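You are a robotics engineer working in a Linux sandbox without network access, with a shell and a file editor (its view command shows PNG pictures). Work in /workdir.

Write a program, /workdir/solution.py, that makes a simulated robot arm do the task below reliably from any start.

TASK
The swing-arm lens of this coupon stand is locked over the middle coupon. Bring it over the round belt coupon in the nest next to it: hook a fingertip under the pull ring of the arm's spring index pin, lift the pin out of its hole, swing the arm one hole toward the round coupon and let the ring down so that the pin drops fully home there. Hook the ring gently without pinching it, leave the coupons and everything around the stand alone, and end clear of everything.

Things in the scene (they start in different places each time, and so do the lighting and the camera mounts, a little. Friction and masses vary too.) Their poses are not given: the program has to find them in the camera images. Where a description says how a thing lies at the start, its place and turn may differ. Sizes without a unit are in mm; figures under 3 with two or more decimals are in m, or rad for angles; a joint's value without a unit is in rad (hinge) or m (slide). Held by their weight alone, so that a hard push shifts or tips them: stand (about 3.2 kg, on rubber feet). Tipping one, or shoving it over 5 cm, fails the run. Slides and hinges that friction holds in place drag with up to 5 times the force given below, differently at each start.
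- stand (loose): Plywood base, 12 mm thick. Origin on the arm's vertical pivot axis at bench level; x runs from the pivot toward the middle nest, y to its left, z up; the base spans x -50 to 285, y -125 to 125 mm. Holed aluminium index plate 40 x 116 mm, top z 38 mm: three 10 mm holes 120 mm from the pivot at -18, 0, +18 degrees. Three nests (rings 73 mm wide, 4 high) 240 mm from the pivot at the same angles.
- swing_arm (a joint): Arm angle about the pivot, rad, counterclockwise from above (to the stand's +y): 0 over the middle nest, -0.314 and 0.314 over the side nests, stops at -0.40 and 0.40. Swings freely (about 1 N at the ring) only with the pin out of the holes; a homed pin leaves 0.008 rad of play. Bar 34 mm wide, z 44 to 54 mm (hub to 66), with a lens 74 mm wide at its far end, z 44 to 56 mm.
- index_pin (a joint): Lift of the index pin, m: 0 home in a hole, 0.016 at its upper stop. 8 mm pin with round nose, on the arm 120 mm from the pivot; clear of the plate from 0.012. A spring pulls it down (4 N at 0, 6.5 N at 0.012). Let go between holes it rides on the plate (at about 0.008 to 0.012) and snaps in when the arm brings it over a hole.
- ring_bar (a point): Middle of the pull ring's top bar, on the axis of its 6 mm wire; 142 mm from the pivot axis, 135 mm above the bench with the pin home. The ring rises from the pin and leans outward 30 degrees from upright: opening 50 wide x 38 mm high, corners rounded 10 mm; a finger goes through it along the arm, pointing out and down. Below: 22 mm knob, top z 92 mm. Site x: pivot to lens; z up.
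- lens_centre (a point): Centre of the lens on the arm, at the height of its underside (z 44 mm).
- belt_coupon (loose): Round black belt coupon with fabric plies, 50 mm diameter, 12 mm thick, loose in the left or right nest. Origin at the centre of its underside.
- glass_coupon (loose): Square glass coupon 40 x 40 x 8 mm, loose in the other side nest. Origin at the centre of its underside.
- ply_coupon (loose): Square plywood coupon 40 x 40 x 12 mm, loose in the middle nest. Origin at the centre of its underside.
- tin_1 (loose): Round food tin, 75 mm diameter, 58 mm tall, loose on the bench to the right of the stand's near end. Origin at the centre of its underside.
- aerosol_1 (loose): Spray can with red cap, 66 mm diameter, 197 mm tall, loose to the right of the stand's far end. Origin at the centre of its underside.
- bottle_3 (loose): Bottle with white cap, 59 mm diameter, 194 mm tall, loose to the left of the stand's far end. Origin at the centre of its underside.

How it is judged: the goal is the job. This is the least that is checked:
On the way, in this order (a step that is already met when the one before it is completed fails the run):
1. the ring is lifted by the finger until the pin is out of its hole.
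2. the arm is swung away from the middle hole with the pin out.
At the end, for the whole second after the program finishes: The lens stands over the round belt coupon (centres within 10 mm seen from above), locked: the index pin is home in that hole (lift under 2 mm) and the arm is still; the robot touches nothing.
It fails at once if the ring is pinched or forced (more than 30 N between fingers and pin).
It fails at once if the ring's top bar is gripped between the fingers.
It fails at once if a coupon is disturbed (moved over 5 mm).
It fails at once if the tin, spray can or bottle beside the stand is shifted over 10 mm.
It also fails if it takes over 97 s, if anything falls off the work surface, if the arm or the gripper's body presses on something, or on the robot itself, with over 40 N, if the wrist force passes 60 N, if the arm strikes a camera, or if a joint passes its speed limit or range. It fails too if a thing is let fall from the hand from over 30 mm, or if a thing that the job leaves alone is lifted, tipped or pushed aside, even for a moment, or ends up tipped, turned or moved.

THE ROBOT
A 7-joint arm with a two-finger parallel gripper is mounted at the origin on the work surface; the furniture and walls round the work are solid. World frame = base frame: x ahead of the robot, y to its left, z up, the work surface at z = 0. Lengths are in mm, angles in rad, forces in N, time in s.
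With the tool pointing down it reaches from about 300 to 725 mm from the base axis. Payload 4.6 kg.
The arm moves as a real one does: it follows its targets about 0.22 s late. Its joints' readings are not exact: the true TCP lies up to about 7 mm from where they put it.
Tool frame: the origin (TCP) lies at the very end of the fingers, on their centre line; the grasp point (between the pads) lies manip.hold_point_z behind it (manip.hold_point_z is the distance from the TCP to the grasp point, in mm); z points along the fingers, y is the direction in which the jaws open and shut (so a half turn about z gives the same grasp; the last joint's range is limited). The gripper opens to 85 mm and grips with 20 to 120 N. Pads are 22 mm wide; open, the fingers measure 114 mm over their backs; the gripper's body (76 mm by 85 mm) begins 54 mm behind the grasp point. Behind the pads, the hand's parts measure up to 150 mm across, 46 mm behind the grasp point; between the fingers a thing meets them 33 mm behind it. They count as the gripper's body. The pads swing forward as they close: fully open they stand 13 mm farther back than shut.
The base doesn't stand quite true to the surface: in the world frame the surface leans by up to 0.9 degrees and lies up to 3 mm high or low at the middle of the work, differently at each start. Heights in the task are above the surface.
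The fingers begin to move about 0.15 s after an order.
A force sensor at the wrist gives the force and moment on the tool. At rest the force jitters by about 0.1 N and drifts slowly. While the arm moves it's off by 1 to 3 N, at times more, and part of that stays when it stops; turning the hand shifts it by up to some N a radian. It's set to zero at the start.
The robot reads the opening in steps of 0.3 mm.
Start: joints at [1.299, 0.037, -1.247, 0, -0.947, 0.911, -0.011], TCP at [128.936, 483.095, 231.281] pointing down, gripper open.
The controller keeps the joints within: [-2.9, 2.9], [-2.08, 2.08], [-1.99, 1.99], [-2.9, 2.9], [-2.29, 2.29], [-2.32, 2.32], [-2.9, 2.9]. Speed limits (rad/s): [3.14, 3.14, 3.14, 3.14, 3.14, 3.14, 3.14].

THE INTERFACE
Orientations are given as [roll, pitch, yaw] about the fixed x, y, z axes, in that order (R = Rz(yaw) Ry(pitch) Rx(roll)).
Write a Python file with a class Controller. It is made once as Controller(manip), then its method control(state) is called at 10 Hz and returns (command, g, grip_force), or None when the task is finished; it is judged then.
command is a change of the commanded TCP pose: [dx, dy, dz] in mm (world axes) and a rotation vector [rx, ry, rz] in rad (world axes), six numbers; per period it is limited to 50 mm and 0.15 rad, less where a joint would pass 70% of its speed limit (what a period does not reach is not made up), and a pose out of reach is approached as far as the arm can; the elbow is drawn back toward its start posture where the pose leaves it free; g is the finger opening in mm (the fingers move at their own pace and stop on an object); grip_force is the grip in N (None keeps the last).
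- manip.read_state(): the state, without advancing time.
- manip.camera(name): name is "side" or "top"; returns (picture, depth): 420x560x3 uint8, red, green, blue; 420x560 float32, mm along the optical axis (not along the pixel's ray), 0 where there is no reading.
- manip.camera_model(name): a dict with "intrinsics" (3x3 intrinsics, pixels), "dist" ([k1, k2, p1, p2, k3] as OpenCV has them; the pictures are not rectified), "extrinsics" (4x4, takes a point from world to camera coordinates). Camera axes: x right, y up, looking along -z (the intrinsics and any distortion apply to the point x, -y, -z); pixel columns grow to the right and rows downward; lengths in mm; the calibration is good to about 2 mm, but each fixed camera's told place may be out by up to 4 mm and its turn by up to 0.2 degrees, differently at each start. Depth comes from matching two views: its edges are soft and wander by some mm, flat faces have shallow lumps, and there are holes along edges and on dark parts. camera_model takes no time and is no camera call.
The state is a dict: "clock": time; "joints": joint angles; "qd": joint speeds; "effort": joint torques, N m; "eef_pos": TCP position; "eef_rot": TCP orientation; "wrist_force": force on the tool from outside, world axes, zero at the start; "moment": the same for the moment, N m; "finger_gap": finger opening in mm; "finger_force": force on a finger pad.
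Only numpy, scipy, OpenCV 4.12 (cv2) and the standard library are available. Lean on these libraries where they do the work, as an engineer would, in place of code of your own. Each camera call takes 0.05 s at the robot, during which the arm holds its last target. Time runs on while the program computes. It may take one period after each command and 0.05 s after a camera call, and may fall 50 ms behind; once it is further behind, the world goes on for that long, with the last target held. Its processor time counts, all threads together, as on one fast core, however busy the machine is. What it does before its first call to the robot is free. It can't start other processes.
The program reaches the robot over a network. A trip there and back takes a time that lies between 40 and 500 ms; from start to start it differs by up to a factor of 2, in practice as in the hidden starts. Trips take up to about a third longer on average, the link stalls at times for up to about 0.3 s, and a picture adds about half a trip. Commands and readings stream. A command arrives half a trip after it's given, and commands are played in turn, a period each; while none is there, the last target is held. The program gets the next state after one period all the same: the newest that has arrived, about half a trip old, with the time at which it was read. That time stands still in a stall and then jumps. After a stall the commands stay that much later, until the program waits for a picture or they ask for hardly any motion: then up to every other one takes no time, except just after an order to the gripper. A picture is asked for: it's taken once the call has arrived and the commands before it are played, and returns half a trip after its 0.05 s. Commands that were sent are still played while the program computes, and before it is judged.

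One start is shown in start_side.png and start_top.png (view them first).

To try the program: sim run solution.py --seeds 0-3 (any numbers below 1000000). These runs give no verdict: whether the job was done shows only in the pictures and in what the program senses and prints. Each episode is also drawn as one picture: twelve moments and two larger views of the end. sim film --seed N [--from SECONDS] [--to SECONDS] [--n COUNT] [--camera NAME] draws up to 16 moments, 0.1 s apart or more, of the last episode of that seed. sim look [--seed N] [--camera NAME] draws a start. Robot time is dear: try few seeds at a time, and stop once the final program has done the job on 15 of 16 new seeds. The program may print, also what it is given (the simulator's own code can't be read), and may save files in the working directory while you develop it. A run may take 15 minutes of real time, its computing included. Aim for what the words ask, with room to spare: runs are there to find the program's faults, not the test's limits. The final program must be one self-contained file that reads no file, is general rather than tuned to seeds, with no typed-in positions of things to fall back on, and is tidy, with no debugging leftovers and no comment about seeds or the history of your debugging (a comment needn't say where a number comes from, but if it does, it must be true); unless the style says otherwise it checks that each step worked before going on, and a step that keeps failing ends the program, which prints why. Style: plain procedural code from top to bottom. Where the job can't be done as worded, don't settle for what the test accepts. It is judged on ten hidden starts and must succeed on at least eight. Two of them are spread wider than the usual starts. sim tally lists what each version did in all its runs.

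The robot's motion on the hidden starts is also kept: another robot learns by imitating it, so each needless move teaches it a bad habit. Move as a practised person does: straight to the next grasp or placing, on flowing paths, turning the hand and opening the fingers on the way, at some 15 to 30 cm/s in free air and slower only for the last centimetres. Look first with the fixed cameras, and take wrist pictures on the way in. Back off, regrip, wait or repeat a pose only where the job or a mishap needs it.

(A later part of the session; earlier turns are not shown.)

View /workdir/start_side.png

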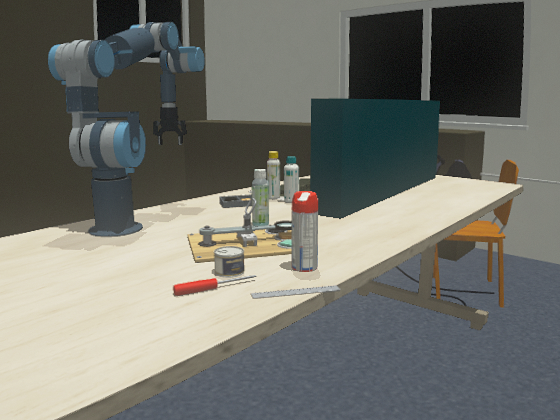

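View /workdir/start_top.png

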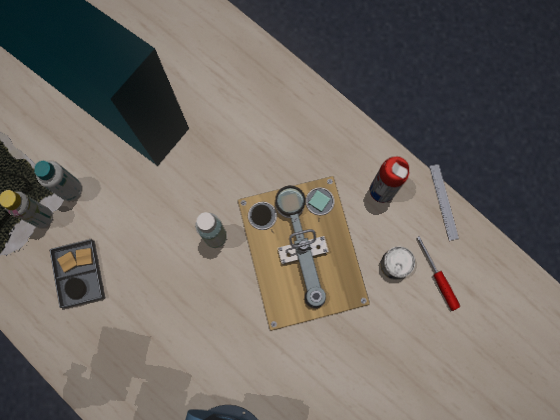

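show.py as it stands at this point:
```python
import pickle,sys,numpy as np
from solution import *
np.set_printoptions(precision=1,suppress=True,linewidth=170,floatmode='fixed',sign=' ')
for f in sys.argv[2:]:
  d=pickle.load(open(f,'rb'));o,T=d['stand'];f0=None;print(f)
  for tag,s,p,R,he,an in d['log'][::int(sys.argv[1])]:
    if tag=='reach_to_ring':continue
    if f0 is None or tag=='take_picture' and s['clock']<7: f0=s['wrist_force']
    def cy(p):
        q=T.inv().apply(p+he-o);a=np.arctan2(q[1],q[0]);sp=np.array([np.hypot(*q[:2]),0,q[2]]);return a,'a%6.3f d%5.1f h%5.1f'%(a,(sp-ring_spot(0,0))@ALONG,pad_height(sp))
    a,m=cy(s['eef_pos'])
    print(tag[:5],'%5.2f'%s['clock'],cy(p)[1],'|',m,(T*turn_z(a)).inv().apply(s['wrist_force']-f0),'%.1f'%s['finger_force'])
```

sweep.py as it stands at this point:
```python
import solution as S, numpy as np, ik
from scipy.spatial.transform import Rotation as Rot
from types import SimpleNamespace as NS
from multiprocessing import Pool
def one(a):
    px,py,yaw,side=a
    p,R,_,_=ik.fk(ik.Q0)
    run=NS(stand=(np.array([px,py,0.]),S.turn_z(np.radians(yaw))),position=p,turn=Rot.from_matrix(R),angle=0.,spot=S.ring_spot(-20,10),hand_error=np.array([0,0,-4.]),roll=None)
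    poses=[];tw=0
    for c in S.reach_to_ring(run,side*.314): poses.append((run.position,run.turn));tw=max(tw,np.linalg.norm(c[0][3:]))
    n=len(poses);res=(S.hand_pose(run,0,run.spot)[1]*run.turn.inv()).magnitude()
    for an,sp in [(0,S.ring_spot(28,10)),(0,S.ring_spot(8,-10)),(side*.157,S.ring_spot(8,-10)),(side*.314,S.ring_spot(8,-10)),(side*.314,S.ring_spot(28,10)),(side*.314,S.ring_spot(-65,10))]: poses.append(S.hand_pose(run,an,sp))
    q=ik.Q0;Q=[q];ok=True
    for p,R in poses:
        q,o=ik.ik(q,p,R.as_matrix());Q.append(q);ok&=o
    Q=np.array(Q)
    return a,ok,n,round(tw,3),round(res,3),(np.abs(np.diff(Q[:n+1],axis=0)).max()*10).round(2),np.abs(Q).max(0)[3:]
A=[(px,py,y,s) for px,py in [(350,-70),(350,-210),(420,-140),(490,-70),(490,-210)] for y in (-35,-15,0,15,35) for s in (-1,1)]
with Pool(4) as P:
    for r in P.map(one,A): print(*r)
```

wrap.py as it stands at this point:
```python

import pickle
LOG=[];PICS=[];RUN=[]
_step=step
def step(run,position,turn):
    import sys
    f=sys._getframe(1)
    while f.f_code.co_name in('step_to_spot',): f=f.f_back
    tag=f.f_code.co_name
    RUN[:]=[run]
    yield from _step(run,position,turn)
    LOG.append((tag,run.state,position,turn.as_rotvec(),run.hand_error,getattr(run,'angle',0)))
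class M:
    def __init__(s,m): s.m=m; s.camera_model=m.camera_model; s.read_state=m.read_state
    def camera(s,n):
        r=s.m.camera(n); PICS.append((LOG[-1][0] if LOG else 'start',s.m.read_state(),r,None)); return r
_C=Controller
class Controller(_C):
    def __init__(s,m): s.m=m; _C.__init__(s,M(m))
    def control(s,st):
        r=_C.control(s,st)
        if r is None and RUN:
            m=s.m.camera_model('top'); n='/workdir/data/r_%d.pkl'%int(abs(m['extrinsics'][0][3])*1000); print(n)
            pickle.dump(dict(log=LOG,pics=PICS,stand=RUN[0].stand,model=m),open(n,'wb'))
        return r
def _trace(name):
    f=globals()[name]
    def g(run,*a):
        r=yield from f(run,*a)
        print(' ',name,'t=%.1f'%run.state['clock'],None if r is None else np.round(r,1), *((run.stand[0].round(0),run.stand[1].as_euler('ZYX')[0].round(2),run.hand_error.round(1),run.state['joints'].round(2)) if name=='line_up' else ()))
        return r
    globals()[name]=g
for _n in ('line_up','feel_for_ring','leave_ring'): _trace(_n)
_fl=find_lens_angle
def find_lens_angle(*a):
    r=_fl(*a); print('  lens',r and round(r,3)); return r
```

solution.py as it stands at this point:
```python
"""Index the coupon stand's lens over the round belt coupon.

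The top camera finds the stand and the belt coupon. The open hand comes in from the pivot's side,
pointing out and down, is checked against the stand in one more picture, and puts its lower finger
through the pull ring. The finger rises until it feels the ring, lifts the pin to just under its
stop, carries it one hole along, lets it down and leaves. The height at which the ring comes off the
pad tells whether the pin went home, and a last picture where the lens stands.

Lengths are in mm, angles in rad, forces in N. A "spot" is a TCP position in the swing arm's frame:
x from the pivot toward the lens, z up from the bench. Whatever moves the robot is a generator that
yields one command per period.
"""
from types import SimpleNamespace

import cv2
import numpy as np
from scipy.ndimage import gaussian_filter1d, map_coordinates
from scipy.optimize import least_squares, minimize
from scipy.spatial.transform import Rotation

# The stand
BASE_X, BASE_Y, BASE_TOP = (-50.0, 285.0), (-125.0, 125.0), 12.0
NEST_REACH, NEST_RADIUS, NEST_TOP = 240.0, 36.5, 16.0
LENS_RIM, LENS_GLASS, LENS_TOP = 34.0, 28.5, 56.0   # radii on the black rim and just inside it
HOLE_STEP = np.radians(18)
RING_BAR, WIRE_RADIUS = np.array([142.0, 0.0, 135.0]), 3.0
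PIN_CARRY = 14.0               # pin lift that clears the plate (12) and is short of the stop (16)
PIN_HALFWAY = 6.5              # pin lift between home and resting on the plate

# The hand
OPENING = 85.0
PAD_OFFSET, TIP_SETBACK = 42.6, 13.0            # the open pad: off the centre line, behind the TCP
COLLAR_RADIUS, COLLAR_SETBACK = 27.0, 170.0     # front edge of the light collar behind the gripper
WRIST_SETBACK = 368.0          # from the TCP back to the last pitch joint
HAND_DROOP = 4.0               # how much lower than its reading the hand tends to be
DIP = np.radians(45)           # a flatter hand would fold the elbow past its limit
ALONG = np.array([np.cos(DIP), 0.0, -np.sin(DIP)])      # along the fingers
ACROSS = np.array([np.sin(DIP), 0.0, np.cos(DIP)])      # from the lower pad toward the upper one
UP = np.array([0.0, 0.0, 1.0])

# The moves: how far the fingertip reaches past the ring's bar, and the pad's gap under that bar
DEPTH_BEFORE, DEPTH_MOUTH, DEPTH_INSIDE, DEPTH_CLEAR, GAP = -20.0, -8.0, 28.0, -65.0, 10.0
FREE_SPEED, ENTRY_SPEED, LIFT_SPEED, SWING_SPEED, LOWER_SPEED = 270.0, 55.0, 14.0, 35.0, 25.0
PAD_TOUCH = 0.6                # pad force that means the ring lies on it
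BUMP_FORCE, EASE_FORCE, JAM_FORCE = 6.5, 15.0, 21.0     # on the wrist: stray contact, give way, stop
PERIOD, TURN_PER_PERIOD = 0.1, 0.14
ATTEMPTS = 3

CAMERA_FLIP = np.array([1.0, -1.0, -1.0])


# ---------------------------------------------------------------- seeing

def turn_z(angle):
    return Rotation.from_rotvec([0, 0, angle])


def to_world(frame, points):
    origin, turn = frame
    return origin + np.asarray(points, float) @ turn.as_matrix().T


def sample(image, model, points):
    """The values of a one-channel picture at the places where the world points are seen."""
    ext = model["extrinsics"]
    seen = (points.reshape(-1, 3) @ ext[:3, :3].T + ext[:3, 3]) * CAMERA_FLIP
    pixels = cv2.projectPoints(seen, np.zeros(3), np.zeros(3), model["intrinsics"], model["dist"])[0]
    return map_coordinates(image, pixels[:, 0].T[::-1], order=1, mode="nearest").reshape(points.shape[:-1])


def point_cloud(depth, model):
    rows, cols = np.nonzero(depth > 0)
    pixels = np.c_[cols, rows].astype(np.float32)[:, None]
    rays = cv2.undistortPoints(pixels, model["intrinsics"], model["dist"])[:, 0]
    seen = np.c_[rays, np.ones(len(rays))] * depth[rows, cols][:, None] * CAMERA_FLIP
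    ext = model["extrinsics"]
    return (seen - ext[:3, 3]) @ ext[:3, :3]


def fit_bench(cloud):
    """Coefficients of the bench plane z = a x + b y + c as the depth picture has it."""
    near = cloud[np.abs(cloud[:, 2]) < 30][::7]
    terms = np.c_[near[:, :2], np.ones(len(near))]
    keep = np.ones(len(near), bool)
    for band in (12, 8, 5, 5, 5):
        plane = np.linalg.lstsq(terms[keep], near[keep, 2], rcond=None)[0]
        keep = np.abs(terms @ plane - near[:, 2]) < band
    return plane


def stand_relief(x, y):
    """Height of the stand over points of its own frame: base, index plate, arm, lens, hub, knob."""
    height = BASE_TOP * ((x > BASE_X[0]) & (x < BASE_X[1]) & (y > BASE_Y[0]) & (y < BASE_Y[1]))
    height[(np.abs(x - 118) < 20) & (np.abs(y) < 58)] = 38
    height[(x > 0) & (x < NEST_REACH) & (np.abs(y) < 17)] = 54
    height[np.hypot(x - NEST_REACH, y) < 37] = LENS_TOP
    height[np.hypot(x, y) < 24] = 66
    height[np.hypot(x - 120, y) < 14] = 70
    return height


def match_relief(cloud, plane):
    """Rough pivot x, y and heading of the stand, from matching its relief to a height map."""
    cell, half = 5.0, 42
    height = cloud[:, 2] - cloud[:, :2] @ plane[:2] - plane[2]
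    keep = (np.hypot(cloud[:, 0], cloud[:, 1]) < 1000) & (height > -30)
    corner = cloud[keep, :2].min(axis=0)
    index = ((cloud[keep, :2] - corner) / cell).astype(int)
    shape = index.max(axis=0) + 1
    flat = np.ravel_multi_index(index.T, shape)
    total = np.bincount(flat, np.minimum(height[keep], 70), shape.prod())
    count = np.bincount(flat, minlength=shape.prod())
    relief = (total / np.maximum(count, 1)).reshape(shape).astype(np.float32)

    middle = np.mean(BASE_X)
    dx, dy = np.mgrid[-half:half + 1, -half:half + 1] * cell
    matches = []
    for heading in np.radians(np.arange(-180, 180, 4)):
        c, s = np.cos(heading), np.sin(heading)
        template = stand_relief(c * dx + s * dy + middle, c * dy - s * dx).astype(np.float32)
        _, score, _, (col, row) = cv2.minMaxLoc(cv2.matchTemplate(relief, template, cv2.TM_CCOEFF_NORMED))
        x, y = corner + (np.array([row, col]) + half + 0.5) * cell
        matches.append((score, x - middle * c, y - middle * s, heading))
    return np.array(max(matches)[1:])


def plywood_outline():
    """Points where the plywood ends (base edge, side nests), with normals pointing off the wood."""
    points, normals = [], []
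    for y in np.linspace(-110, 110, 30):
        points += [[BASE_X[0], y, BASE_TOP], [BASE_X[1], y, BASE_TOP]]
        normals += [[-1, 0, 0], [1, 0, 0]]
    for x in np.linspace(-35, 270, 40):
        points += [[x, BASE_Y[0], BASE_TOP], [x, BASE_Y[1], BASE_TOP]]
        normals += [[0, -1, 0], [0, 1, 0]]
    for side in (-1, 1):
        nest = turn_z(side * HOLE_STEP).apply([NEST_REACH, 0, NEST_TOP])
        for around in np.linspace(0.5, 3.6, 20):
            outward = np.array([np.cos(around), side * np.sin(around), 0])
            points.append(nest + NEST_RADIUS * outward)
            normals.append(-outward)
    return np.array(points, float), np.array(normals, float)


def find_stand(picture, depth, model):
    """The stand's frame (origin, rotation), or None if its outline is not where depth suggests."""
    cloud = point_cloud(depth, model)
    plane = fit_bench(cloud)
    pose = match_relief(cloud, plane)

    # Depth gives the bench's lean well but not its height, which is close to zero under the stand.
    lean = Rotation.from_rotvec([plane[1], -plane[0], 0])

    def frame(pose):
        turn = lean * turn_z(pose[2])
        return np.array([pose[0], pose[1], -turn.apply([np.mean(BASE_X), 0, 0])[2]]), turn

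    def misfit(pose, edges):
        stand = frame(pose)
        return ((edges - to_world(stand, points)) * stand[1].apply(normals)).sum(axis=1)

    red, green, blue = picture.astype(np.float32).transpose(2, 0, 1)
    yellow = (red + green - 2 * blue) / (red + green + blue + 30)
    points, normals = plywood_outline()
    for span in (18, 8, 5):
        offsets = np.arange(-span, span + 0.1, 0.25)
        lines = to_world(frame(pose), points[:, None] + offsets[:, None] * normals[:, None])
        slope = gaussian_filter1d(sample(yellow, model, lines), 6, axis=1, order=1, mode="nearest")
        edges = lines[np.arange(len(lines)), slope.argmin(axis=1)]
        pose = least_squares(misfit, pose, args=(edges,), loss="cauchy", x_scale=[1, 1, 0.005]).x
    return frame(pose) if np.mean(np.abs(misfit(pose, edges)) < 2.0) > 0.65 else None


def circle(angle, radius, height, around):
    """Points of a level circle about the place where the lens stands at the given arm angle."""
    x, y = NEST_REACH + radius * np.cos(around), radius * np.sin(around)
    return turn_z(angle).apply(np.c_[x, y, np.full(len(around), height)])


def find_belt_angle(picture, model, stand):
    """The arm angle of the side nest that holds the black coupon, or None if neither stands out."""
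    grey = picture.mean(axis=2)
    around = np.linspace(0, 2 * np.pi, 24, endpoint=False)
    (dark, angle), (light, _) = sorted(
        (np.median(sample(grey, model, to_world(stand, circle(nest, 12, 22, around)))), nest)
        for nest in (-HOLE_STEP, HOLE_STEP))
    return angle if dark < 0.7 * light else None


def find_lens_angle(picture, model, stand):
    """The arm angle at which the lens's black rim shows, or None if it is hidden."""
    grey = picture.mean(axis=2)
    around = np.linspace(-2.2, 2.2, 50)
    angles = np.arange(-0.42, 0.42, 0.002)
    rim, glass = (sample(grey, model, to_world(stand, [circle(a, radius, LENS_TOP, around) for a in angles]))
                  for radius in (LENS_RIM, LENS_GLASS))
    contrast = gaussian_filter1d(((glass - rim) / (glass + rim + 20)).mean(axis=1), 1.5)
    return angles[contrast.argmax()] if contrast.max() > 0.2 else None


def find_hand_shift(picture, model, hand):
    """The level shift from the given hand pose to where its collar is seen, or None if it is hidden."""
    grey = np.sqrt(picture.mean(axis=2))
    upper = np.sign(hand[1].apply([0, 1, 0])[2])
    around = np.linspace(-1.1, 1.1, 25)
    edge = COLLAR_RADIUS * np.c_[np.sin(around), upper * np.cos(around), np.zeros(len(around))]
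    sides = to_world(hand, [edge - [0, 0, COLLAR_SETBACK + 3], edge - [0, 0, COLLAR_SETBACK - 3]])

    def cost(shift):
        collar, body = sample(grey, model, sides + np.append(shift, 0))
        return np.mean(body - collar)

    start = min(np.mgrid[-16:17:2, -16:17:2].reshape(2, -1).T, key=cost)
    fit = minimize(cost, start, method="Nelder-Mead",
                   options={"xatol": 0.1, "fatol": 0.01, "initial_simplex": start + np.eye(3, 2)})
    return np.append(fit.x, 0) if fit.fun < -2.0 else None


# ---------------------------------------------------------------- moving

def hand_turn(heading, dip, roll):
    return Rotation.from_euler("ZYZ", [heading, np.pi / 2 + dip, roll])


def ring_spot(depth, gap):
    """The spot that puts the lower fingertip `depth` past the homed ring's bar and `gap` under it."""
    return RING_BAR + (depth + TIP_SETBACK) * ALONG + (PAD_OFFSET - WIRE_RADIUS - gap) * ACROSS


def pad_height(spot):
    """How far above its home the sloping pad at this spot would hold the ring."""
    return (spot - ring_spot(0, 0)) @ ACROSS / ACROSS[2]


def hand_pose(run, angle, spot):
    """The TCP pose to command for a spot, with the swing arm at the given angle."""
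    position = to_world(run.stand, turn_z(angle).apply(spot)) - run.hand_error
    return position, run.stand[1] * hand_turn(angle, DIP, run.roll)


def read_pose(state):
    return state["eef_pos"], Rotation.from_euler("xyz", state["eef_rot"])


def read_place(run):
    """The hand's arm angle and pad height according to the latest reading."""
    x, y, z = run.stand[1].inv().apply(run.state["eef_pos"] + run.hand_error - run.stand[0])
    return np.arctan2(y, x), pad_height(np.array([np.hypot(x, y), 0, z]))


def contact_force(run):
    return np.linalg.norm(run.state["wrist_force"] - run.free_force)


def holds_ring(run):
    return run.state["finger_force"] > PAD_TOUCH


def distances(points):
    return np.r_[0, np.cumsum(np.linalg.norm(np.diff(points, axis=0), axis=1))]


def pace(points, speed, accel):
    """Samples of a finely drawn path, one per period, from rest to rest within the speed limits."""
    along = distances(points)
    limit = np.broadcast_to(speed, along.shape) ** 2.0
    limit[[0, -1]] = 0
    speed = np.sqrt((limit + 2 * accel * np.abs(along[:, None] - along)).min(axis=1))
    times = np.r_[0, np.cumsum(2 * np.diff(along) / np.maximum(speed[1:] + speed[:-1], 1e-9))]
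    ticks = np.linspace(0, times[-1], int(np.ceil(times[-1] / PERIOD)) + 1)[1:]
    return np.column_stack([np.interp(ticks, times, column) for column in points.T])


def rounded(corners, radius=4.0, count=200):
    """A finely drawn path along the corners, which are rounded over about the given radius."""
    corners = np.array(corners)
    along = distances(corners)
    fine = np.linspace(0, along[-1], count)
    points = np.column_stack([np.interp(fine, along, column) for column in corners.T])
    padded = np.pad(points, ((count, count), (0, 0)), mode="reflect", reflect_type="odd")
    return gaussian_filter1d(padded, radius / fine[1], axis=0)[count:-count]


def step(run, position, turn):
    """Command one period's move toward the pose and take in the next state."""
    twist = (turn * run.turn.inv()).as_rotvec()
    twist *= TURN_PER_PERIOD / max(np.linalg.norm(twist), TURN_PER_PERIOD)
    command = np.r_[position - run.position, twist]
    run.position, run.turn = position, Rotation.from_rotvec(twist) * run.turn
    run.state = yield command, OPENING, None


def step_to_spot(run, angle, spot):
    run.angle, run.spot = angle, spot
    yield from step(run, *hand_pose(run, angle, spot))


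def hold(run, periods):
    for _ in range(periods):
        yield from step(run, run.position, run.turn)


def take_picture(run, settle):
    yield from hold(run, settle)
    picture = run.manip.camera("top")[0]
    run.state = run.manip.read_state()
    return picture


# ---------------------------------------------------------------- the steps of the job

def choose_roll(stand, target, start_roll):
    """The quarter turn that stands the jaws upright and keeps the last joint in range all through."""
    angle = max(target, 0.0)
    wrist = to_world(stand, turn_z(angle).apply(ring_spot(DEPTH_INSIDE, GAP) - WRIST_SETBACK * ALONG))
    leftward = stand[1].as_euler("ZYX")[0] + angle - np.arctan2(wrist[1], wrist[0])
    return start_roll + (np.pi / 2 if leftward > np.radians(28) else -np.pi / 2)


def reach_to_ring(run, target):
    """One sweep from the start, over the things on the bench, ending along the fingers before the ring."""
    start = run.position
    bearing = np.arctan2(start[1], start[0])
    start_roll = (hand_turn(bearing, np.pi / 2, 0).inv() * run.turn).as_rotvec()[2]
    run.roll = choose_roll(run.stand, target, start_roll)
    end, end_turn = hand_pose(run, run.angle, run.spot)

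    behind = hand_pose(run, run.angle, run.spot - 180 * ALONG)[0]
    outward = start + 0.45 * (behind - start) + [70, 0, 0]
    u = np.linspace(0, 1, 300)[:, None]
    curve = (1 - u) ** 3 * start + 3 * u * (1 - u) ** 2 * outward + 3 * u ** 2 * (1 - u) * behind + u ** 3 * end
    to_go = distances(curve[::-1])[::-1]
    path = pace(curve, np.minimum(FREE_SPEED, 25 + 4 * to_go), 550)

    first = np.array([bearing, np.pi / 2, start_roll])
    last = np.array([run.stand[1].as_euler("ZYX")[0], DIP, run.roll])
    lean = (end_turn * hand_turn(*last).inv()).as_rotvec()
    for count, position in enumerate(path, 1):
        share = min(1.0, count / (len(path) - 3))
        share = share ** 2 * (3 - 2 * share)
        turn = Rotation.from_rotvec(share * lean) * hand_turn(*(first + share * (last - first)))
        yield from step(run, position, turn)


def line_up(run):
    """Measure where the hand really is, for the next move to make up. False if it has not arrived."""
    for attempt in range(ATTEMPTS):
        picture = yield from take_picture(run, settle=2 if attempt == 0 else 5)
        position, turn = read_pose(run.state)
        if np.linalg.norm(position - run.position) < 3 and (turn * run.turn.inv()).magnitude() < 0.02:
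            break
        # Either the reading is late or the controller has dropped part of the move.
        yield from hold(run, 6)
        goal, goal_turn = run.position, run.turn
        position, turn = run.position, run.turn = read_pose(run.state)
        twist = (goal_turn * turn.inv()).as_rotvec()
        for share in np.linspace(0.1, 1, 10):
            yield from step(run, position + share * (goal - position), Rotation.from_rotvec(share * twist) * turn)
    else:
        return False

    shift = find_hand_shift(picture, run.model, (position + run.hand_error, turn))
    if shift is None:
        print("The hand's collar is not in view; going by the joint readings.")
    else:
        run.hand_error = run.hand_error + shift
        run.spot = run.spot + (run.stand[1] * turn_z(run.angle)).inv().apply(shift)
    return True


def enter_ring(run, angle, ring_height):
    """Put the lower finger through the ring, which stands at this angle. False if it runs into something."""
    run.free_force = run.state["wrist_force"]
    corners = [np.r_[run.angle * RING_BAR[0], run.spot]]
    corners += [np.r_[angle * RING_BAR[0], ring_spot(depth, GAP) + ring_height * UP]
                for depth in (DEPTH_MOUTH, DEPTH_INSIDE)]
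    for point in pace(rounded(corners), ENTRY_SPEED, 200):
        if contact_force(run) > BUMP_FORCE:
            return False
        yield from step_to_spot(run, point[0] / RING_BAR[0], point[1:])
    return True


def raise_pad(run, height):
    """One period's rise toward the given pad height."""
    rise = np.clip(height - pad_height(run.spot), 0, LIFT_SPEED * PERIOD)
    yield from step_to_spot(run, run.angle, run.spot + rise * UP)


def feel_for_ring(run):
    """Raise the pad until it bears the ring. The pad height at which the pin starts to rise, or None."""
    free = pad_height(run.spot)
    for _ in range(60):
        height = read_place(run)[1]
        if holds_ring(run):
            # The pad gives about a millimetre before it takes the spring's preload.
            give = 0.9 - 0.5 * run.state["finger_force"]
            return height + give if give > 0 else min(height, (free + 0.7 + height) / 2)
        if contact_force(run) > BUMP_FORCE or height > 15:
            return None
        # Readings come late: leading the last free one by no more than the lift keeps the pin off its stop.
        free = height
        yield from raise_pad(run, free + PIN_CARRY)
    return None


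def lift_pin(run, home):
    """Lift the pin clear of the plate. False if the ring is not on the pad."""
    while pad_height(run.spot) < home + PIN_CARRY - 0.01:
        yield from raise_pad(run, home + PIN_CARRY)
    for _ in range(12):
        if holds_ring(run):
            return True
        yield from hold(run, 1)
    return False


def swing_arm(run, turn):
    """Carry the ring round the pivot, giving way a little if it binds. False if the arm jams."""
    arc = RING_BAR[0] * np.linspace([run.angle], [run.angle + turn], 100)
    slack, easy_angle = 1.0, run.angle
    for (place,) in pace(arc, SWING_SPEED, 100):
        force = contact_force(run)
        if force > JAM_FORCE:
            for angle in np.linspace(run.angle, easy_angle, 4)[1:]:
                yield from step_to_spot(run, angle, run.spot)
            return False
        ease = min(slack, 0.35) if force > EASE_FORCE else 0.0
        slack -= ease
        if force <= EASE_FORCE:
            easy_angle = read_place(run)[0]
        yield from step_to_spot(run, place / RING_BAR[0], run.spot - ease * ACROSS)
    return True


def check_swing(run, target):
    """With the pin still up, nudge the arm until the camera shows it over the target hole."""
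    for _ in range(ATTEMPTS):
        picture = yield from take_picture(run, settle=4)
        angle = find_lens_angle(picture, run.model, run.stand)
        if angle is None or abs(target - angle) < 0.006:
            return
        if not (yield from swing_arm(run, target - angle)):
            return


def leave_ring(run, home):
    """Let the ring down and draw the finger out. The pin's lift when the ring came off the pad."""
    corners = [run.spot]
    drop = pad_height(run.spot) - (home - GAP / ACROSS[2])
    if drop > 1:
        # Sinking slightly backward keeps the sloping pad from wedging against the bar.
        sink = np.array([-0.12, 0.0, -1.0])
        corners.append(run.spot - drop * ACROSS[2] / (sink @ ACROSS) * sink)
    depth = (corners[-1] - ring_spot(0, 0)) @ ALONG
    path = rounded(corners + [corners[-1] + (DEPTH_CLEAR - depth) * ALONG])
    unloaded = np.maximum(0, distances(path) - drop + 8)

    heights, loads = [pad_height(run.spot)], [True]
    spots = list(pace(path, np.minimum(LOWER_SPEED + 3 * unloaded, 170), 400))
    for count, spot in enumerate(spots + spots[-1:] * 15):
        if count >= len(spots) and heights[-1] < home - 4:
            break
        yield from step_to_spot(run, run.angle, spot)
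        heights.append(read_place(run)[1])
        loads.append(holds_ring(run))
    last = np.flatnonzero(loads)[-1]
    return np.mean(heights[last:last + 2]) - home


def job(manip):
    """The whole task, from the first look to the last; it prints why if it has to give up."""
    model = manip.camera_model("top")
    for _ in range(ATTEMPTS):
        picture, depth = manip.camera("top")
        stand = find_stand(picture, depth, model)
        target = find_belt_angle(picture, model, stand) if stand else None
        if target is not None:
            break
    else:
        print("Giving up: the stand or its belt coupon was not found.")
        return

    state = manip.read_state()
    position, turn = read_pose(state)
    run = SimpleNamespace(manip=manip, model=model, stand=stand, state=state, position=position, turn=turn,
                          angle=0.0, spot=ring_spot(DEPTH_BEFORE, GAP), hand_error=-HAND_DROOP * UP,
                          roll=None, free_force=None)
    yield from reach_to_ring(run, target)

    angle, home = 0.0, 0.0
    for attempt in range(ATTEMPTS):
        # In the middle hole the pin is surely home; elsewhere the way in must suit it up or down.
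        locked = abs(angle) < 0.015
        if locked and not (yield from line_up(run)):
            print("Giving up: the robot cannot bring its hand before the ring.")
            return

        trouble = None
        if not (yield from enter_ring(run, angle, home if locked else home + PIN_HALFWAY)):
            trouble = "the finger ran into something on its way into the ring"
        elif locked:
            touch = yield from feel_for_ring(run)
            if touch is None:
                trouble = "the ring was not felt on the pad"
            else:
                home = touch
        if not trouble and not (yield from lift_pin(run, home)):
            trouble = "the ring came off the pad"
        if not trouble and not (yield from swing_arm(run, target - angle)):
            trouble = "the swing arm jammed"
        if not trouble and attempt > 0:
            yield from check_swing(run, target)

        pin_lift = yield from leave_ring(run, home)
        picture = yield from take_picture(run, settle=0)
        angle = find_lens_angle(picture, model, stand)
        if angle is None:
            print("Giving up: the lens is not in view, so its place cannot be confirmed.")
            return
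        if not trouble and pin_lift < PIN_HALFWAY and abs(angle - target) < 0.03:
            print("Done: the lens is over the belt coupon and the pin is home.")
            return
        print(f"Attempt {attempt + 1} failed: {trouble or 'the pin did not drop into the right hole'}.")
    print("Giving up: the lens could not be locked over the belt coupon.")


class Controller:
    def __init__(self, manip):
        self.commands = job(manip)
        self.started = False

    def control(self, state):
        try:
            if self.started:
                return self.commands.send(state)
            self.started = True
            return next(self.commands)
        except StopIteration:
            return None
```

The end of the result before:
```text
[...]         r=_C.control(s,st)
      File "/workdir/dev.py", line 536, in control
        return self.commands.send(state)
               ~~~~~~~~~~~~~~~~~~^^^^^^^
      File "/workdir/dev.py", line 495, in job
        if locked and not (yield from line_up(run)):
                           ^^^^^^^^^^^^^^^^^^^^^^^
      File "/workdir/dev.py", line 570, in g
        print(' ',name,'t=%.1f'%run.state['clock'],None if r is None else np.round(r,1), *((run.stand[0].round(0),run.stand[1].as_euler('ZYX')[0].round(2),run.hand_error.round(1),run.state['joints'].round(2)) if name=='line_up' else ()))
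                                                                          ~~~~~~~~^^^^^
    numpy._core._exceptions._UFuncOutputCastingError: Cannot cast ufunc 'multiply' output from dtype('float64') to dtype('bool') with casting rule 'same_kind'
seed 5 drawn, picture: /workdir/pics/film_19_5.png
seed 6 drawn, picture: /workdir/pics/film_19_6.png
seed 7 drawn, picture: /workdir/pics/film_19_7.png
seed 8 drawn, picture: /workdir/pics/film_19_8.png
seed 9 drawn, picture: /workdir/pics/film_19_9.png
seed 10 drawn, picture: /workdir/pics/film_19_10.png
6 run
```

```bash
cd /workdir; sed -i 's/np.round(r,1)/round(float(r),1)/' wrap.py; cat solution.py wrap.py > dev.py; sim run dev.py --seeds 5 && sim run dev.py --seeds 6-10 | grep -v drawn | cut -c1-200
```

```text
seed 5: ran (14.05 s, 0.17 s of it while the program computed)
  peaks (forces smoothed over 0.04 s; joint_speed as a share of its limit): {'wrist_N': 9.78, 'joint_speed': 0.37}
  printed:
      line_up t=5.1 1.0 [ 442. -179.    0.] -0.11 [-2.6  1.7 -4. ] [-0.63 -0.34 -1.96  0.49 -0.97 -0.1  -2.28]
      feel_for_ring t=7.9 1.8
      leave_ring t=12.2 1.1
      lens -0.318
    Done: the lens is over the belt coupon and the pin is home.
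    /workdir/data/r_121823.pkl
seed 5 drawn, picture: /workdir/pics/film_20_5.png
1 run
seed 6: ran (13.63 s, 0.17 s of it while the program computed)
  peaks (forces smoothed over 0.04 s; joint_speed as a share of its limit): {'wrist_N': 9.85, 'joint_speed': 0.36}
  printed:
      line_up t=4.7 1.0 [ 437. -169.    1.] -0.07 [-1.1  0.9 -4. ] [-0.61 -0.36 -1.97  0.48 -1.   -0.11 -2.29]
      feel_for_ring t=7.5 3.1
      leave_ring t=11.9 2.9
      lens -0.32
    Done: the lens is over the belt coupon and the pin is home.
    /workdir/data/r_176194.pkl
seed 7: ran (13.68 s, 0.2 s of it while the program computed)
  peaks (forces smoothed over 0.04 s; joint_speed as a share of its limit): {'wrist_N': 12.67, 'joint_speed': 0.3}
  printed:
      line_up t=4.5 1.0 [422. -14.  -1.] -0.16 [-2.9  0.9 -4. ] [ 0.05 -0.43 -1.98 -0.2  -1.34 -0.52 -1.27]
      feel_for_ring t=7.5 3.5
      leave_ring t=11.7 -0.9
      lens 0.322
    Done: the lens is over the belt coupon and the pin is home.
    /workdir/data/r_153756.pkl
seed 8: ran (13.29 s, 0.17 s of it while the program computed)
  peaks (forces smoothed over 0.04 s; joint_speed as a share of its limit): {'wrist_N': 9.51, 'joint_speed': 0.37}
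  printed:
      line_up t=4.4 1.0 [443. -65.   1.] 0.17 [-2.5  0.4 -4. ] [-0.43 -0.38 -1.98  0.52 -1.14 -0.21 -2.35]
      feel_for_ring t=7.1 1.7
      leave_ring t=11.5 2.4
      lens -0.318
    Done: the lens is over the belt coupon and the pin is home.
    /workdir/data/r_96043.pkl
seed 9: ran (13.08 s, 0.15 s of it while the program computed)
  peaks (forces smoothed over 0.04 s; joint_speed as a share of its limit): {'wrist_N': 8.44, 'joint_speed': 0.49}
  printed:
      line_up t=4.5 1.0 [ 389. -185.    1.] 0.16 [ 4.2  3.3 -4. ] [-0.87 -0.35 -1.98  0.71 -1.23 -0.07  0.36]
      feel_for_ring t=7.1 -0.4
      leave_ring t=11.4 3.3
      lens -0.324
    Done: the lens is over the belt coupon and the pin is home.
    /workdir/data/r_162071.pkl
seed 10: ran (13.73 s, 0.15 s of it while the program computed)
  peaks (forces smoothed over 0.04 s; joint_speed as a share of its limit): {'wrist_N': 12.87, 'joint_speed': 0.27}
  printed:
      line_up t=4.6 1.0 [419. -81.   1.] -0.21 [-2.1  1.9 -4. ] [-0.22 -0.43 -1.98  0.01 -1.24 -0.41 -1.58]
      feel_for_ring t=7.7 4.8
      leave_ring t=11.8 -1.4
      lens 0.322
    Done: the lens is over the belt coupon and the pin is home.
    /workdir/data/r_94944.pkl
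5 run
```

```bash
cd /workdir; python3 show.py 2 data/r_94944.pkl data/r_162071.pkl data/r_176194.pkl | grep -v -e ^enter -e ^hold; cat > ends.py <<'E'
import pickle,sys,numpy as np,cv2
from solution import *
out=[]
for f in sys.argv[1:]:
  d=pickle.load(open(f,'rb'));st=d['stand'];c=[]
  for n,s,t,_ in (d['pics'][0],d['pics'][-1]):
    X,Y=np.meshgrid(np.arange(300,60,-1.),np.arange(140,-140,-1.),indexing='ij')
    P=to_world(st,np.dstack([X,Y,X*0+40]));c.append(np.dstack([sample(t[0][...,k],d['model'],P) for k in (2,1,0)]))
  out.append(np.vstack(c))
while len(out)%6: out.append(out[0]*0)
cv2.imwrite('a.png',np.vstack([np.hstack(out[i:i+6]) for i in range(0,len(out),6)]))
E
python3 ends.py data/r_{121823,176194,153756,96043,162071,94944}.pkl
```

View /workdir/a.png

```text
data/r_94944.pkl
raise  5.84 a 0.000 d 27.0 h-12.7 | a-0.000 d  8.3 h-14.0 [-0.4 -0.9  0.3] 0.0
raise  6.06 a 0.000 d 25.0 h -9.9 | a-0.001 d 19.5 h-14.0 [-0.7 -0.5  0.8] 0.0
raise  6.26 a-0.000 d 23.1 h -7.1 | a-0.002 d 25.8 h-14.0 [-0.3 -0.7  0.2] 0.0
raise  6.46 a 0.000 d 21.1 h -4.3 | a-0.001 d 26.3 h-11.3 [-0.6 -0.6  0.9] 0.0
raise  6.65 a-0.000 d 19.1 h -1.5 | a-0.000 d 25.1 h -9.2 [-0.5 -0.6  0.0] 0.0
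raise  6.87 a 0.000 d 17.1 h  1.3 | a 0.001 d 22.9 h -6.6 [-0.6 -0.7  0.4] 0.0
raise  7.03 a 0.000 d 15.1 h  4.1 | a 0.001 d 21.3 h -4.4 [-0.5 -0.4  0.3] 0.0
raise  7.26 a 0.000 d 13.2 h  6.9 | a 0.001 d 18.9 h -1.2 [-0.1 -0.9  0.2] 0.0
raise  7.46 a 0.000 d 11.2 h  9.7 | a 0.001 d 16.9 h  1.6 [-0.4 -0.4  0.3] 0.0
raise  7.66 a 0.000 d  9.2 h 12.5 | a 0.001 d 15.0 h  4.3 [-0.5 -0.8 -1.4] 0.8
raise  7.86 a-0.000 d  7.2 h 15.3 | a 0.001 d 13.2 h  5.7 [-1.7 -0.6 -4.4] 2.2
raise  8.07 a 0.000 d  5.2 h 18.1 | a 0.001 d 11.0 h  8.9 [-3.3 -0.7 -5.5] 3.1
swing  8.24 a 0.003 d  4.7 h 18.8 | a 0.001 d  9.3 h 11.5 [-4.9 -0.4 -5.5] 3.7
swing  8.47 a 0.029 d  4.7 h 18.8 | a 0.001 d  7.0 h 14.8 [-5.4 -0.7 -6.3] 4.2
swing  8.63 a 0.075 d  4.7 h 18.8 | a 0.001 d  5.6 h 16.8 [-5.8 -0.6 -6.5] 4.3
swing  8.83 a 0.122 d  4.7 h 18.8 | a 0.004 d  4.8 h 17.8 [-5.8 -2.2 -7.3] 4.4
swing  9.06 a 0.169 d  4.7 h 18.8 | a 0.033 d  4.7 h 17.8 [-5.1 -2.4 -7.2] 4.3
swing  9.26 a 0.216 d  4.7 h 18.8 | a 0.077 d  4.4 h 18.4 [-7.9 -3.0 -6.9] 5.3
swing  9.46 a 0.263 d  4.7 h 18.8 | a 0.123 d  4.1 h 18.8 [-9.8 -2.9 -7.5] 6.0
swing  9.66 a 0.301 d  4.7 h 18.8 | a 0.170 d  4.1 h 18.6 [-10.7  -2.2  -7.2] 6.4
swing  9.87 a 0.314 d  4.7 h 18.8 | a 0.218 d  4.1 h 19.1 [-9.8 -2.4 -7.1] 5.9
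leave 10.06 a 0.314 d  7.1 h 14.4 | a 0.262 d  4.0 h 19.3 [-9.8 -2.8 -7.6] 6.0
leave 10.24 a 0.314 d 10.1 h  9.1 | a 0.293 d  4.0 h 19.8 [-9.7 -2.9 -7.5] 6.0
leave 10.45 a 0.314 d 13.0 h  3.8 | a 0.307 d  4.4 h 19.1 [-8.3 -2.8 -7.5] 5.5
leave 10.65 a 0.314 d 16.0 h -1.6 | a 0.310 d  6.5 h 15.6 [-5.0 -2.2 -6.6] 4.0
leave 10.86 a 0.314 d 17.3 h -8.2 | a 0.312 d  9.8 h 10.4 [-1.8 -2.0 -5.9] 2.5
leave 11.06 a 0.314 d  8.2 h -9.3 | a 0.313 d 13.0 h  4.5 [-1.2 -1.3 -4.5] 1.9
leave 11.26 a 0.314 d -8.1 h -9.3 | a 0.313 d 15.7 h -0.4 [-0.5 -0.5  0.2] 0.0
leave 11.45 a 0.314 d-35.8 h -9.3 | a 0.315 d 15.3 h -7.3 [-0.2 -0.5 -0.2] 0.0
leave 11.62 a 0.314 d-57.7 h -9.3 | a 0.314 d  8.0 h -8.7 [-0.1 -0.7  0.4] 0.0
leave 11.84 a 0.314 d-65.0 h -9.3 | a 0.313 d-10.0 h -7.9 [-0.3 -0.1  0.3] 0.0
data/r_162071.pkl
raise  5.89 a 0.000 d 26.0 h-11.3 | a 0.001 d 23.7 h-14.3 [-0.4 -0.2 -0.4] 0.0
raise  6.12 a-0.000 d 24.0 h -8.5 | a 0.001 d 26.7 h-12.9 [-0.4 -0.2  0.1] 0.0
raise  6.33 a 0.000 d 22.1 h -5.7 | a-0.004 d 25.9 h-10.3 [-0.6 -0.1 -0.1] 0.0
raise  6.52 a-0.000 d 20.1 h -2.9 | a-0.001 d 24.0 h -8.1 [ 0.1  0.3 -0.3] 0.0
raise  6.72 a-0.000 d 18.1 h -0.1 | a-0.000 d 22.0 h -5.4 [-0.4  0.0 -0.2] 0.0
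raise  6.91 a 0.000 d 16.1 h  2.7 | a-0.000 d 20.1 h -2.7 [-0.4 -0.1 -0.2] 0.0
raise  7.12 a-0.000 d 14.1 h  5.5 | a 0.001 d 18.0 h -0.2 [-0.9 -0.8 -5.1] 1.8
raise  7.32 a-0.000 d 12.2 h  8.3 | a 0.001 d 16.2 h  2.2 [-2.1 -0.4 -5.5] 2.4
raise  7.49 a 0.000 d 10.2 h 11.1 | a 0.001 d 14.4 h  4.9 [-2.8 -0.3 -5.9] 2.8
raise  7.69 a-0.000 d  8.4 h 13.6 | a 0.001 d 12.4 h  7.8 [-3.4 -0.3 -6.5] 3.3
swing  7.92 a-0.013 d  8.4 h 13.6 | a 0.001 d 10.1 h 11.0 [-4.1  0.4 -7.3] 3.6
swing  8.12 a-0.051 d  8.4 h 13.6 | a 0.000 d  8.8 h 12.9 [-3.7  0.3 -7.5] 3.7
swing  8.32 a-0.098 d  8.4 h 13.6 | a-0.016 d  8.2 h 13.9 [-4.5  0.9 -7.0] 4.0
swing  8.52 a-0.145 d  8.4 h 13.6 | a-0.055 d  8.2 h 14.0 [-3.8  0.9 -6.7] 3.7
swing  8.72 a-0.192 d  8.4 h 13.6 | a-0.103 d  8.3 h 13.8 [-1.9  1.3 -7.1] 3.0
swing  8.90 a-0.240 d  8.4 h 13.6 | a-0.143 d  8.4 h 13.9 [-0.0  1.3 -7.3] 2.7
swing  9.10 a-0.285 d  8.4 h 13.6 | a-0.190 d  8.4 h 13.9 [-1.1  1.1 -7.6] 2.6
swing  9.32 a-0.311 d  8.4 h 13.6 | a-0.242 d  8.3 h 13.8 [-0.8  1.2 -8.0] 2.5
leave  9.51 a-0.314 d  9.4 h 11.8 | a-0.281 d  8.4 h 13.6 [-0.8  0.7 -7.3] 2.4
leave  9.72 a-0.314 d 12.3 h  6.5 | a-0.307 d  8.5 h 13.4 [-1.1  1.3 -6.8] 2.6
leave  9.92 a-0.314 d 15.3 h  1.1 | a-0.314 d  9.7 h 11.9 [-2.6  0.9 -6.3] 3.1
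leave 10.12 a-0.314 d 18.3 h -4.3 | a-0.314 d 12.6 h  7.0 [-0.6  0.2 -5.2] 1.9
leave 10.32 a-0.314 d 21.1 h-10.0 | a-0.314 d 15.6 h  1.4 [-0.4  0.5 -0.3] 0.0
leave 10.53 a-0.314 d 16.6 h-14.5 | a-0.315 d 18.5 h -3.9 [-0.4  0.1 -0.1] 0.0
leave 10.72 a-0.314 d  3.7 h-14.5 | a-0.314 d 20.0 h-10.5 [ 0.1  0.0 -0.1] 0.0
leave 10.92 a-0.314 d-19.2 h-14.5 | a-0.313 d 14.7 h-14.1 [ 0.0  0.1 -0.3] 0.0
leave 11.12 a-0.314 d-48.2 h-14.5 | a-0.312 d  0.7 h-13.7 [-0.6  0.7  0.4] 0.0
leave 11.32 a-0.314 d-63.1 h-14.5 | a-0.317 d-23.1 h-13.1 [-0.2  0.3 -0.2] 0.0
data/r_176194.pkl
raise  6.14 a-0.000 d 26.0 h-11.3 | a 0.001 d 24.5 h-13.8 [ 0.4 -0.4  0.1] 0.0
raise  6.34 a 0.000 d 24.0 h -8.5 | a 0.002 d 26.5 h-12.3 [ 0.1 -0.3  0.2] 0.0
raise  6.53 a 0.000 d 22.1 h -5.7 | a-0.002 d 25.6 h -9.8 [ 0.1 -0.8 -0.1] 0.0
raise  6.72 a 0.000 d 20.1 h -2.9 | a-0.000 d 23.7 h -7.6 [ 0.5 -0.4 -0.3] 0.0
raise  6.95 a-0.000 d 18.1 h -0.1 | a 0.000 d 21.4 h -4.6 [ 0.3 -0.5  0.2] 0.0
raise  7.15 a-0.000 d 16.1 h  2.7 | a 0.000 d 19.4 h -1.8 [ 0.4 -0.6  0.0] 0.0
raise  7.34 a 0.000 d 14.1 h  5.5 | a 0.001 d 17.5 h  0.8 [ 0.4 -0.7  0.2] 0.0
raise  7.55 a 0.000 d 12.2 h  8.3 | a 0.001 d 15.6 h  3.0 [-0.1 -1.3 -4.0] 1.5
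raise  7.74 a-0.000 d 10.2 h 11.1 | a 0.002 d 13.7 h  5.3 [-1.1 -0.8 -5.1] 2.4
raise  7.95 a-0.000 d  8.2 h 13.9 | a 0.002 d 11.6 h  8.5 [-2.7 -0.7 -5.6] 3.1
raise  8.14 a-0.000 d  6.2 h 16.7 | a 0.002 d  9.7 h 11.3 [-3.9 -0.5 -6.2] 3.6
swing  8.32 a-0.003 d  5.9 h 17.1 | a 0.002 d  7.9 h 14.0 [-4.2 -0.1 -6.6] 4.0
swing  8.55 a-0.029 d  5.9 h 17.1 | a 0.001 d  6.2 h 16.4 [-5.0  0.5 -7.2] 4.4
swing  8.75 a-0.075 d  5.9 h 17.1 | a-0.005 d  5.8 h 16.4 [-1.4  2.8 -6.9] 3.2
swing  8.94 a-0.122 d  5.9 h 17.1 | a-0.038 d  5.8 h 16.5 [-0.9  2.6 -7.5] 3.0
swing  9.15 a-0.169 d  5.9 h 17.1 | a-0.084 d  5.8 h 16.3 [-0.8  3.0 -6.9] 2.9
swing  9.35 a-0.216 d  5.9 h 17.1 | a-0.131 d  5.8 h 16.2 [ 0.2  3.2 -7.6] 2.9
swing  9.55 a-0.263 d  5.9 h 17.1 | a-0.178 d  5.8 h 16.2 [-0.4  2.7 -7.1] 2.9
swing  9.72 a-0.301 d  5.9 h 17.1 | a-0.220 d  5.7 h 16.3 [-0.2  2.9 -7.0] 2.7
swing  9.95 a-0.314 d  5.9 h 17.1 | a-0.272 d  5.7 h 16.5 [ 0.1  2.4 -7.5] 2.8
leave 10.15 a-0.314 d  8.3 h 12.7 | a-0.302 d  5.5 h 17.0 [-1.0  2.8 -6.8] 3.4
leave 10.34 a-0.314 d 11.3 h  7.4 | a-0.310 d  5.9 h 16.9 [-4.9  2.7 -6.8] 4.7
leave 10.48 a-0.314 d 14.3 h  2.0 | a-0.311 d  7.5 h 14.5 [-3.8  3.1 -6.4] 4.1
leave 10.75 a-0.314 d 17.2 h -3.3 | a-0.312 d 11.0 h  9.1 [-0.5  2.2 -5.5] 2.6
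leave 10.95 a-0.314 d 18.4 h-10.0 | a-0.313 d 13.5 h  4.5 [ 0.3 -0.2 -1.2] 0.4
leave 11.15 a-0.314 d  9.2 h-11.0 | a-0.314 d 16.3 h -0.4 [ 1.8 -0.4  0.1] 0.0
leave 11.34 a-0.314 d -7.4 h-11.0 | a-0.314 d 17.2 h -7.5 [ 1.5 -0.4  0.1] 0.0
leave 11.53 a-0.314 d-35.5 h-11.0 | a-0.315 d 10.3 h-10.0 [ 1.8 -0.5  0.3] 0.0
leave 11.74 a-0.314 d-57.6 h-11.0 | a-0.314 d -5.9 h-10.3 [ 1.9 -0.4 -0.1] 0.0
leave 11.93 a-0.314 d-65.0 h-11.0 | a-0.314 d-29.5 h -9.7 [ 1.9 -0.9  0.6] 0.0
```

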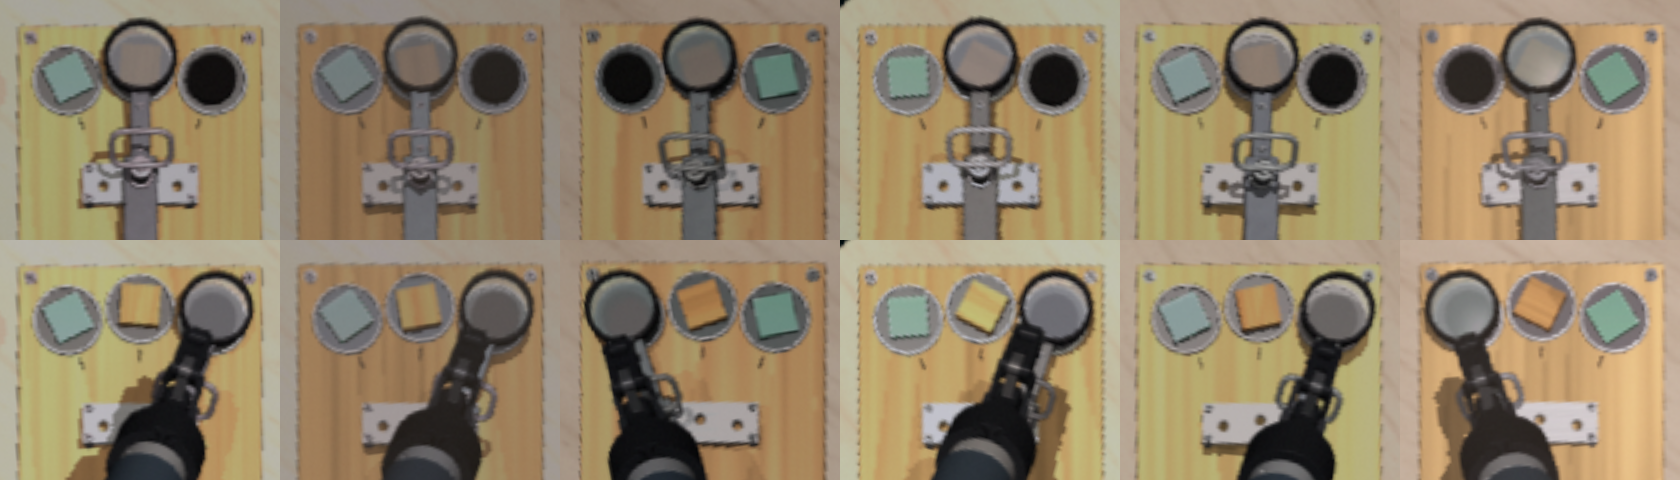

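```bash
cd /workdir; sed -i 's/^HAND_DROOP = 4.0/HAND_DROOP = 5.0/; s/COLLAR_SETBACK = 27.0, 170.0/COLLAR_SETBACK = 27.0, 168.0/' solution.py
cat > marg.py <<'E'
import pickle,glob,numpy as np,sys
s=open('solution.py').read()
s=s.replace("    return np.array(max(matches)[1:])","    b=max(matches);print('relief %.2f/%.2f'%(b[0],max(m[0] for m in matches if abs(m[3]-b[3])>.5)),end=' ');return np.array(b[1:])")
s=s.replace("    return frame(pose) if","    print('inl %.2f'%np.mean(np.abs(misfit(pose, edges)) < 2.0),end=' ')\n    return frame(pose) if")
s=s.replace("    return angle if dark","    print('belt %.2f'%(dark/light),end=' ')\n    return angle if dark")
s=s.replace("    return angles[contrast","    print('lens %.2f %.3f'%(contrast.max(),angles[contrast.argmax()]),end=' ')\n    return angles[contrast")
s=s.replace("    return np.append(fit.x","    print('collar %.2f'%fit.fun,fit.x.round(1),end=' ')\n    return np.append(fit.x")
exec(s)
for f in sys.argv[1:] or sorted(glob.glob('data/r_*.pkl')):
    d=pickle.load(open(f,'rb'));m=d['model'];P=d['pics'];print(f[7:-4],end=' ')
    st=find_stand(*P[0][2],m);find_belt_angle(P[0][2][0],m,st);find_lens_angle(P[0][2][0],m,st);find_lens_angle(P[-1][2][0],m,st)
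    p,t=read_pose(P[1][1]);find_hand_shift(P[1][2][0],m,(p-5*UP,t));print()
E
python3 marg.py; sed -i 's/^A=.*/A=[(px,py,y,s) for px,py in [(360,50),(420,0),(480,50),(360,-250)] for y in (-30,0,30) for s in (-1,1)]/' sweep.py; python3 sweep.py
```

```bash
cd /workdir; python3 - <<'E'
s=open('solution.py').read();w=open('wrap.py').read().replace('data/r_','data/f_')
open('fa.py','w').write(s.replace("swing_arm(run, target - angle)):\n            trouble","swing_arm(run, (target - angle)*(0.8 if attempt==0 else 0.6))):\n            trouble")+w)
t=s.replace("    yield from reach_to_ring(run, target)\n","    yield from reach_to_ring(run, target)\n    run.state = yield np.array([-5,0,5,0,0,0.]),85,None\n    yield from hold(run,5)\n")
t=t.replace("        if contact_force(run) > BUMP_FORCE:\n            return False","        if contact_force(run) > BUMP_FORCE or (point[3]<145 and not hasattr(run,'x')):\n            run.x=1;return False")
t=t.replace("if force > JAM_FORCE:","if force > JAM_FORCE or (abs(place)>25 and not hasattr(run,'y')):\n            run.y=1")
open('fb.py','w').write(t+w)
E
sim run fa.py --seeds 6 | cut -c1-200; sim run fb.py --seeds 7 | cut -c1-200
```

```text
109014 relief 0.69/0.63 inl 0.97 belt 0.12 lens 0.49 -0.004 lens 0.53 0.316 collar -4.22 [-7.6  2.8] 
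121823 relief 0.65/0.61 inl 0.98 belt 0.12 lens 0.43 0.002 lens 0.45 -0.318 collar -3.85 [-3.4  1.8] 
124387 relief 0.64/0.59 inl 0.98 belt 0.13 lens 0.56 -0.004 lens 0.60 -0.326 collar -3.66 [0.8 3.1] 
135514 relief 0.73/0.68 inl 0.97 belt 0.14 lens 0.53 0.004 lens 0.56 0.316 collar -4.31 [-4.7  5.4] 
146083 relief 0.69/0.65 inl 0.96 belt 0.14 lens 0.41 0.002 lens 0.41 -0.314 collar -3.86 [-1.5 -1.3] 
153756 relief 0.55/0.53 inl 0.98 belt 0.10 lens 0.51 -0.002 lens 0.55 0.322 collar -4.10 [-3.8  1.3] 
162071 relief 0.66/0.60 inl 0.98 belt 0.12 lens 0.49 -0.004 lens 0.49 -0.324 collar -4.35 [3.3 3.1] 
176194 relief 0.69/0.64 inl 0.98 belt 0.28 lens 0.36 0.000 lens 0.38 -0.320 collar -2.90 [-1.9  0.9] 
94944 relief 0.63/0.58 inl 0.97 belt 0.28 lens 0.43 0.002 lens 0.44 0.322 collar -3.08 [-2.9  2.6] 
96043 relief 0.55/0.50 inl 0.99 belt 0.13 lens 0.52 0.000 lens 0.52 -0.318 collar -3.74 [-3.3  0.5] 
(360, 50, -30, -1) True 32 0.059 0.0 1.13 [0.81 1.76 0.91 0.4 ]
(360, 50, -30, 1) True 32 0.059 0.0 1.13 [0.8  1.89 0.91 0.71]
(360, 50, 0, -1) True 30 0.059 0.0 1.54 [0.72 1.88 0.91 1.28]
(360, 50, 0, 1) True 30 0.059 0.0 1.54 [0.44 1.86 0.91 2.22]
(360, 50, 30, -1) True 28 0.072 0.0 1.87 [0.68 1.84 0.91 2.65]
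(360, 50, 30, 1) True 28 0.14 0.0 1.66 [0.8  1.84 0.91 0.6 ]
(420, 0, -30, -1) True 34 0.055 0.0 0.86 [0.8  1.42 0.91 0.6 ]
(420, 0, -30, 1) True 34 0.055 0.0 0.86 [0.71 1.43 0.91 1.07]
(420, 0, 0, -1) True 33 0.053 0.0 1.07 [0.54 1.44 0.91 1.66]
(420, 0, 0, 1) True 33 0.053 0.0 1.07 [0.56 1.45 0.91 2.41]
(420, 0, 30, -1) True 31 0.131 0.0 1.31 [0.71 1.44 0.91 1.02]
(420, 0, 30, 1) True 31 0.131 0.0 1.31 [0.8  1.37 0.91 0.5 ]
(480, 50, -30, -1) True 34 0.055 0.0 0.58 [0.81 1.14 0.91 0.56]
(480, 50, -30, 1) True 34 0.055 0.0 0.58 [0.74 1.14 0.91 0.9 ]
(480, 50, 0, -1) True 33 0.053 0.0 0.8 [0.61 1.1  0.91 1.39]
(480, 50, 0, 1) True 33 0.053 0.0 0.8 [0.39 1.1  0.91 2.13]
(480, 50, 30, -1) True 31 0.064 0.0 1.35 [0.62 1.08 0.91 2.51]
(480, 50, 30, 1) True 31 0.131 0.0 0.99 [0.78 1.09 0.91 0.7 ]
(360, -250, -30, -1) True 41 0.045 0.0 1.46 [0.41 1.55 0.91 1.89]
(360, -250, -30, 1) True 41 0.045 0.0 1.46 [0.62 1.55 0.91 2.53]
(360, -250, 0, -1) True 39 0.122 0.0 1.86 [0.74 1.48 0.91 0.87]
(360, -250, 0, 1) True 39 0.122 0.0 1.86 [0.8  1.48 0.91 0.42]
(360, -250, 30, -1) True 37 0.108 0.0 2.01 [0.8  1.39 0.91 0.28]
(360, -250, 30, 1) True 37 0.108 0.0 2.01 [0.8  1.39 0.91 0.3 ]
```

```text
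seed 6: ran (21.74 s, 0.17 s of it while the program computed)
  peaks (forces smoothed over 0.04 s; joint_speed as a share of its limit): {'wrist_N': 10.57, 'joint_speed': 0.36}
  printed:
      line_up t=4.7 1.0 [ 437. -169.    1.] -0.07 [-2.   0.5 -5. ] [-0.61 -0.36 -1.97  0.48 -1.   -0.11 -2.29]
      feel_for_ring t=7.5 1.2
      leave_ring t=11.4 13.1
      lens -0.248
    Attempt 1 failed: the pin did not drop into the right hole.
      lens -0.264
      lens -0.318
      leave_ring t=20.1 2.8
      lens -0.32
    Done: the lens is over the belt coupon and the pin is home.
    /workdir/data/f_176194.pkl
seed 6 drawn, picture: /workdir/pics/film_26_6.png
1 run
seed 7: ran (30.27 s, 0.2 s of it while the program computed)
  peaks (forces smoothed over 0.04 s; joint_speed as a share of its limit): {'wrist_N': 12.69, 'joint_speed': 0.39}
  printed:
      line_up t=7.6 1.0 [422. -14.  -1.] -0.16 [-2.1  1.1 -5. ] [ 0.05 -0.42 -1.98 -0.2  -1.34 -0.52 -1.27]
      leave_ring t=9.0 -15.0
      lens -0.002
    Attempt 1 failed: the finger ran into something on its way into the ring.
      line_up t=10.0 1.0 [422. -14.  -1.] -0.16 [-2.2  1.4 -5. ] [ 0.07 -0.53 -1.97 -0.2  -1.45 -0.52 -1.27]
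      feel_for_ring t=13.9 3.3
      leave_ring t=17.5 0.4
      lens 0.006
    Attempt 2 failed: the swing arm jammed.
      line_up t=18.7 1.0 [422. -14.  -1.] -0.16 [-2.1  1.4 -5. ] [ 0.06 -0.5  -1.94 -0.18 -1.49 -0.57 -1.3 ]
      feel_for_ring t=22.2 3.5
      lens 0.324
      lens 0.32
      leave_ring t=28.4 -0.4
      lens 0.318
    Done: the lens is over the belt coupon and the pin is home.
    /workdir/data/f_153756.pkl
seed 7 drawn, picture: /workdir/pics/film_27_7.png
1 run
```

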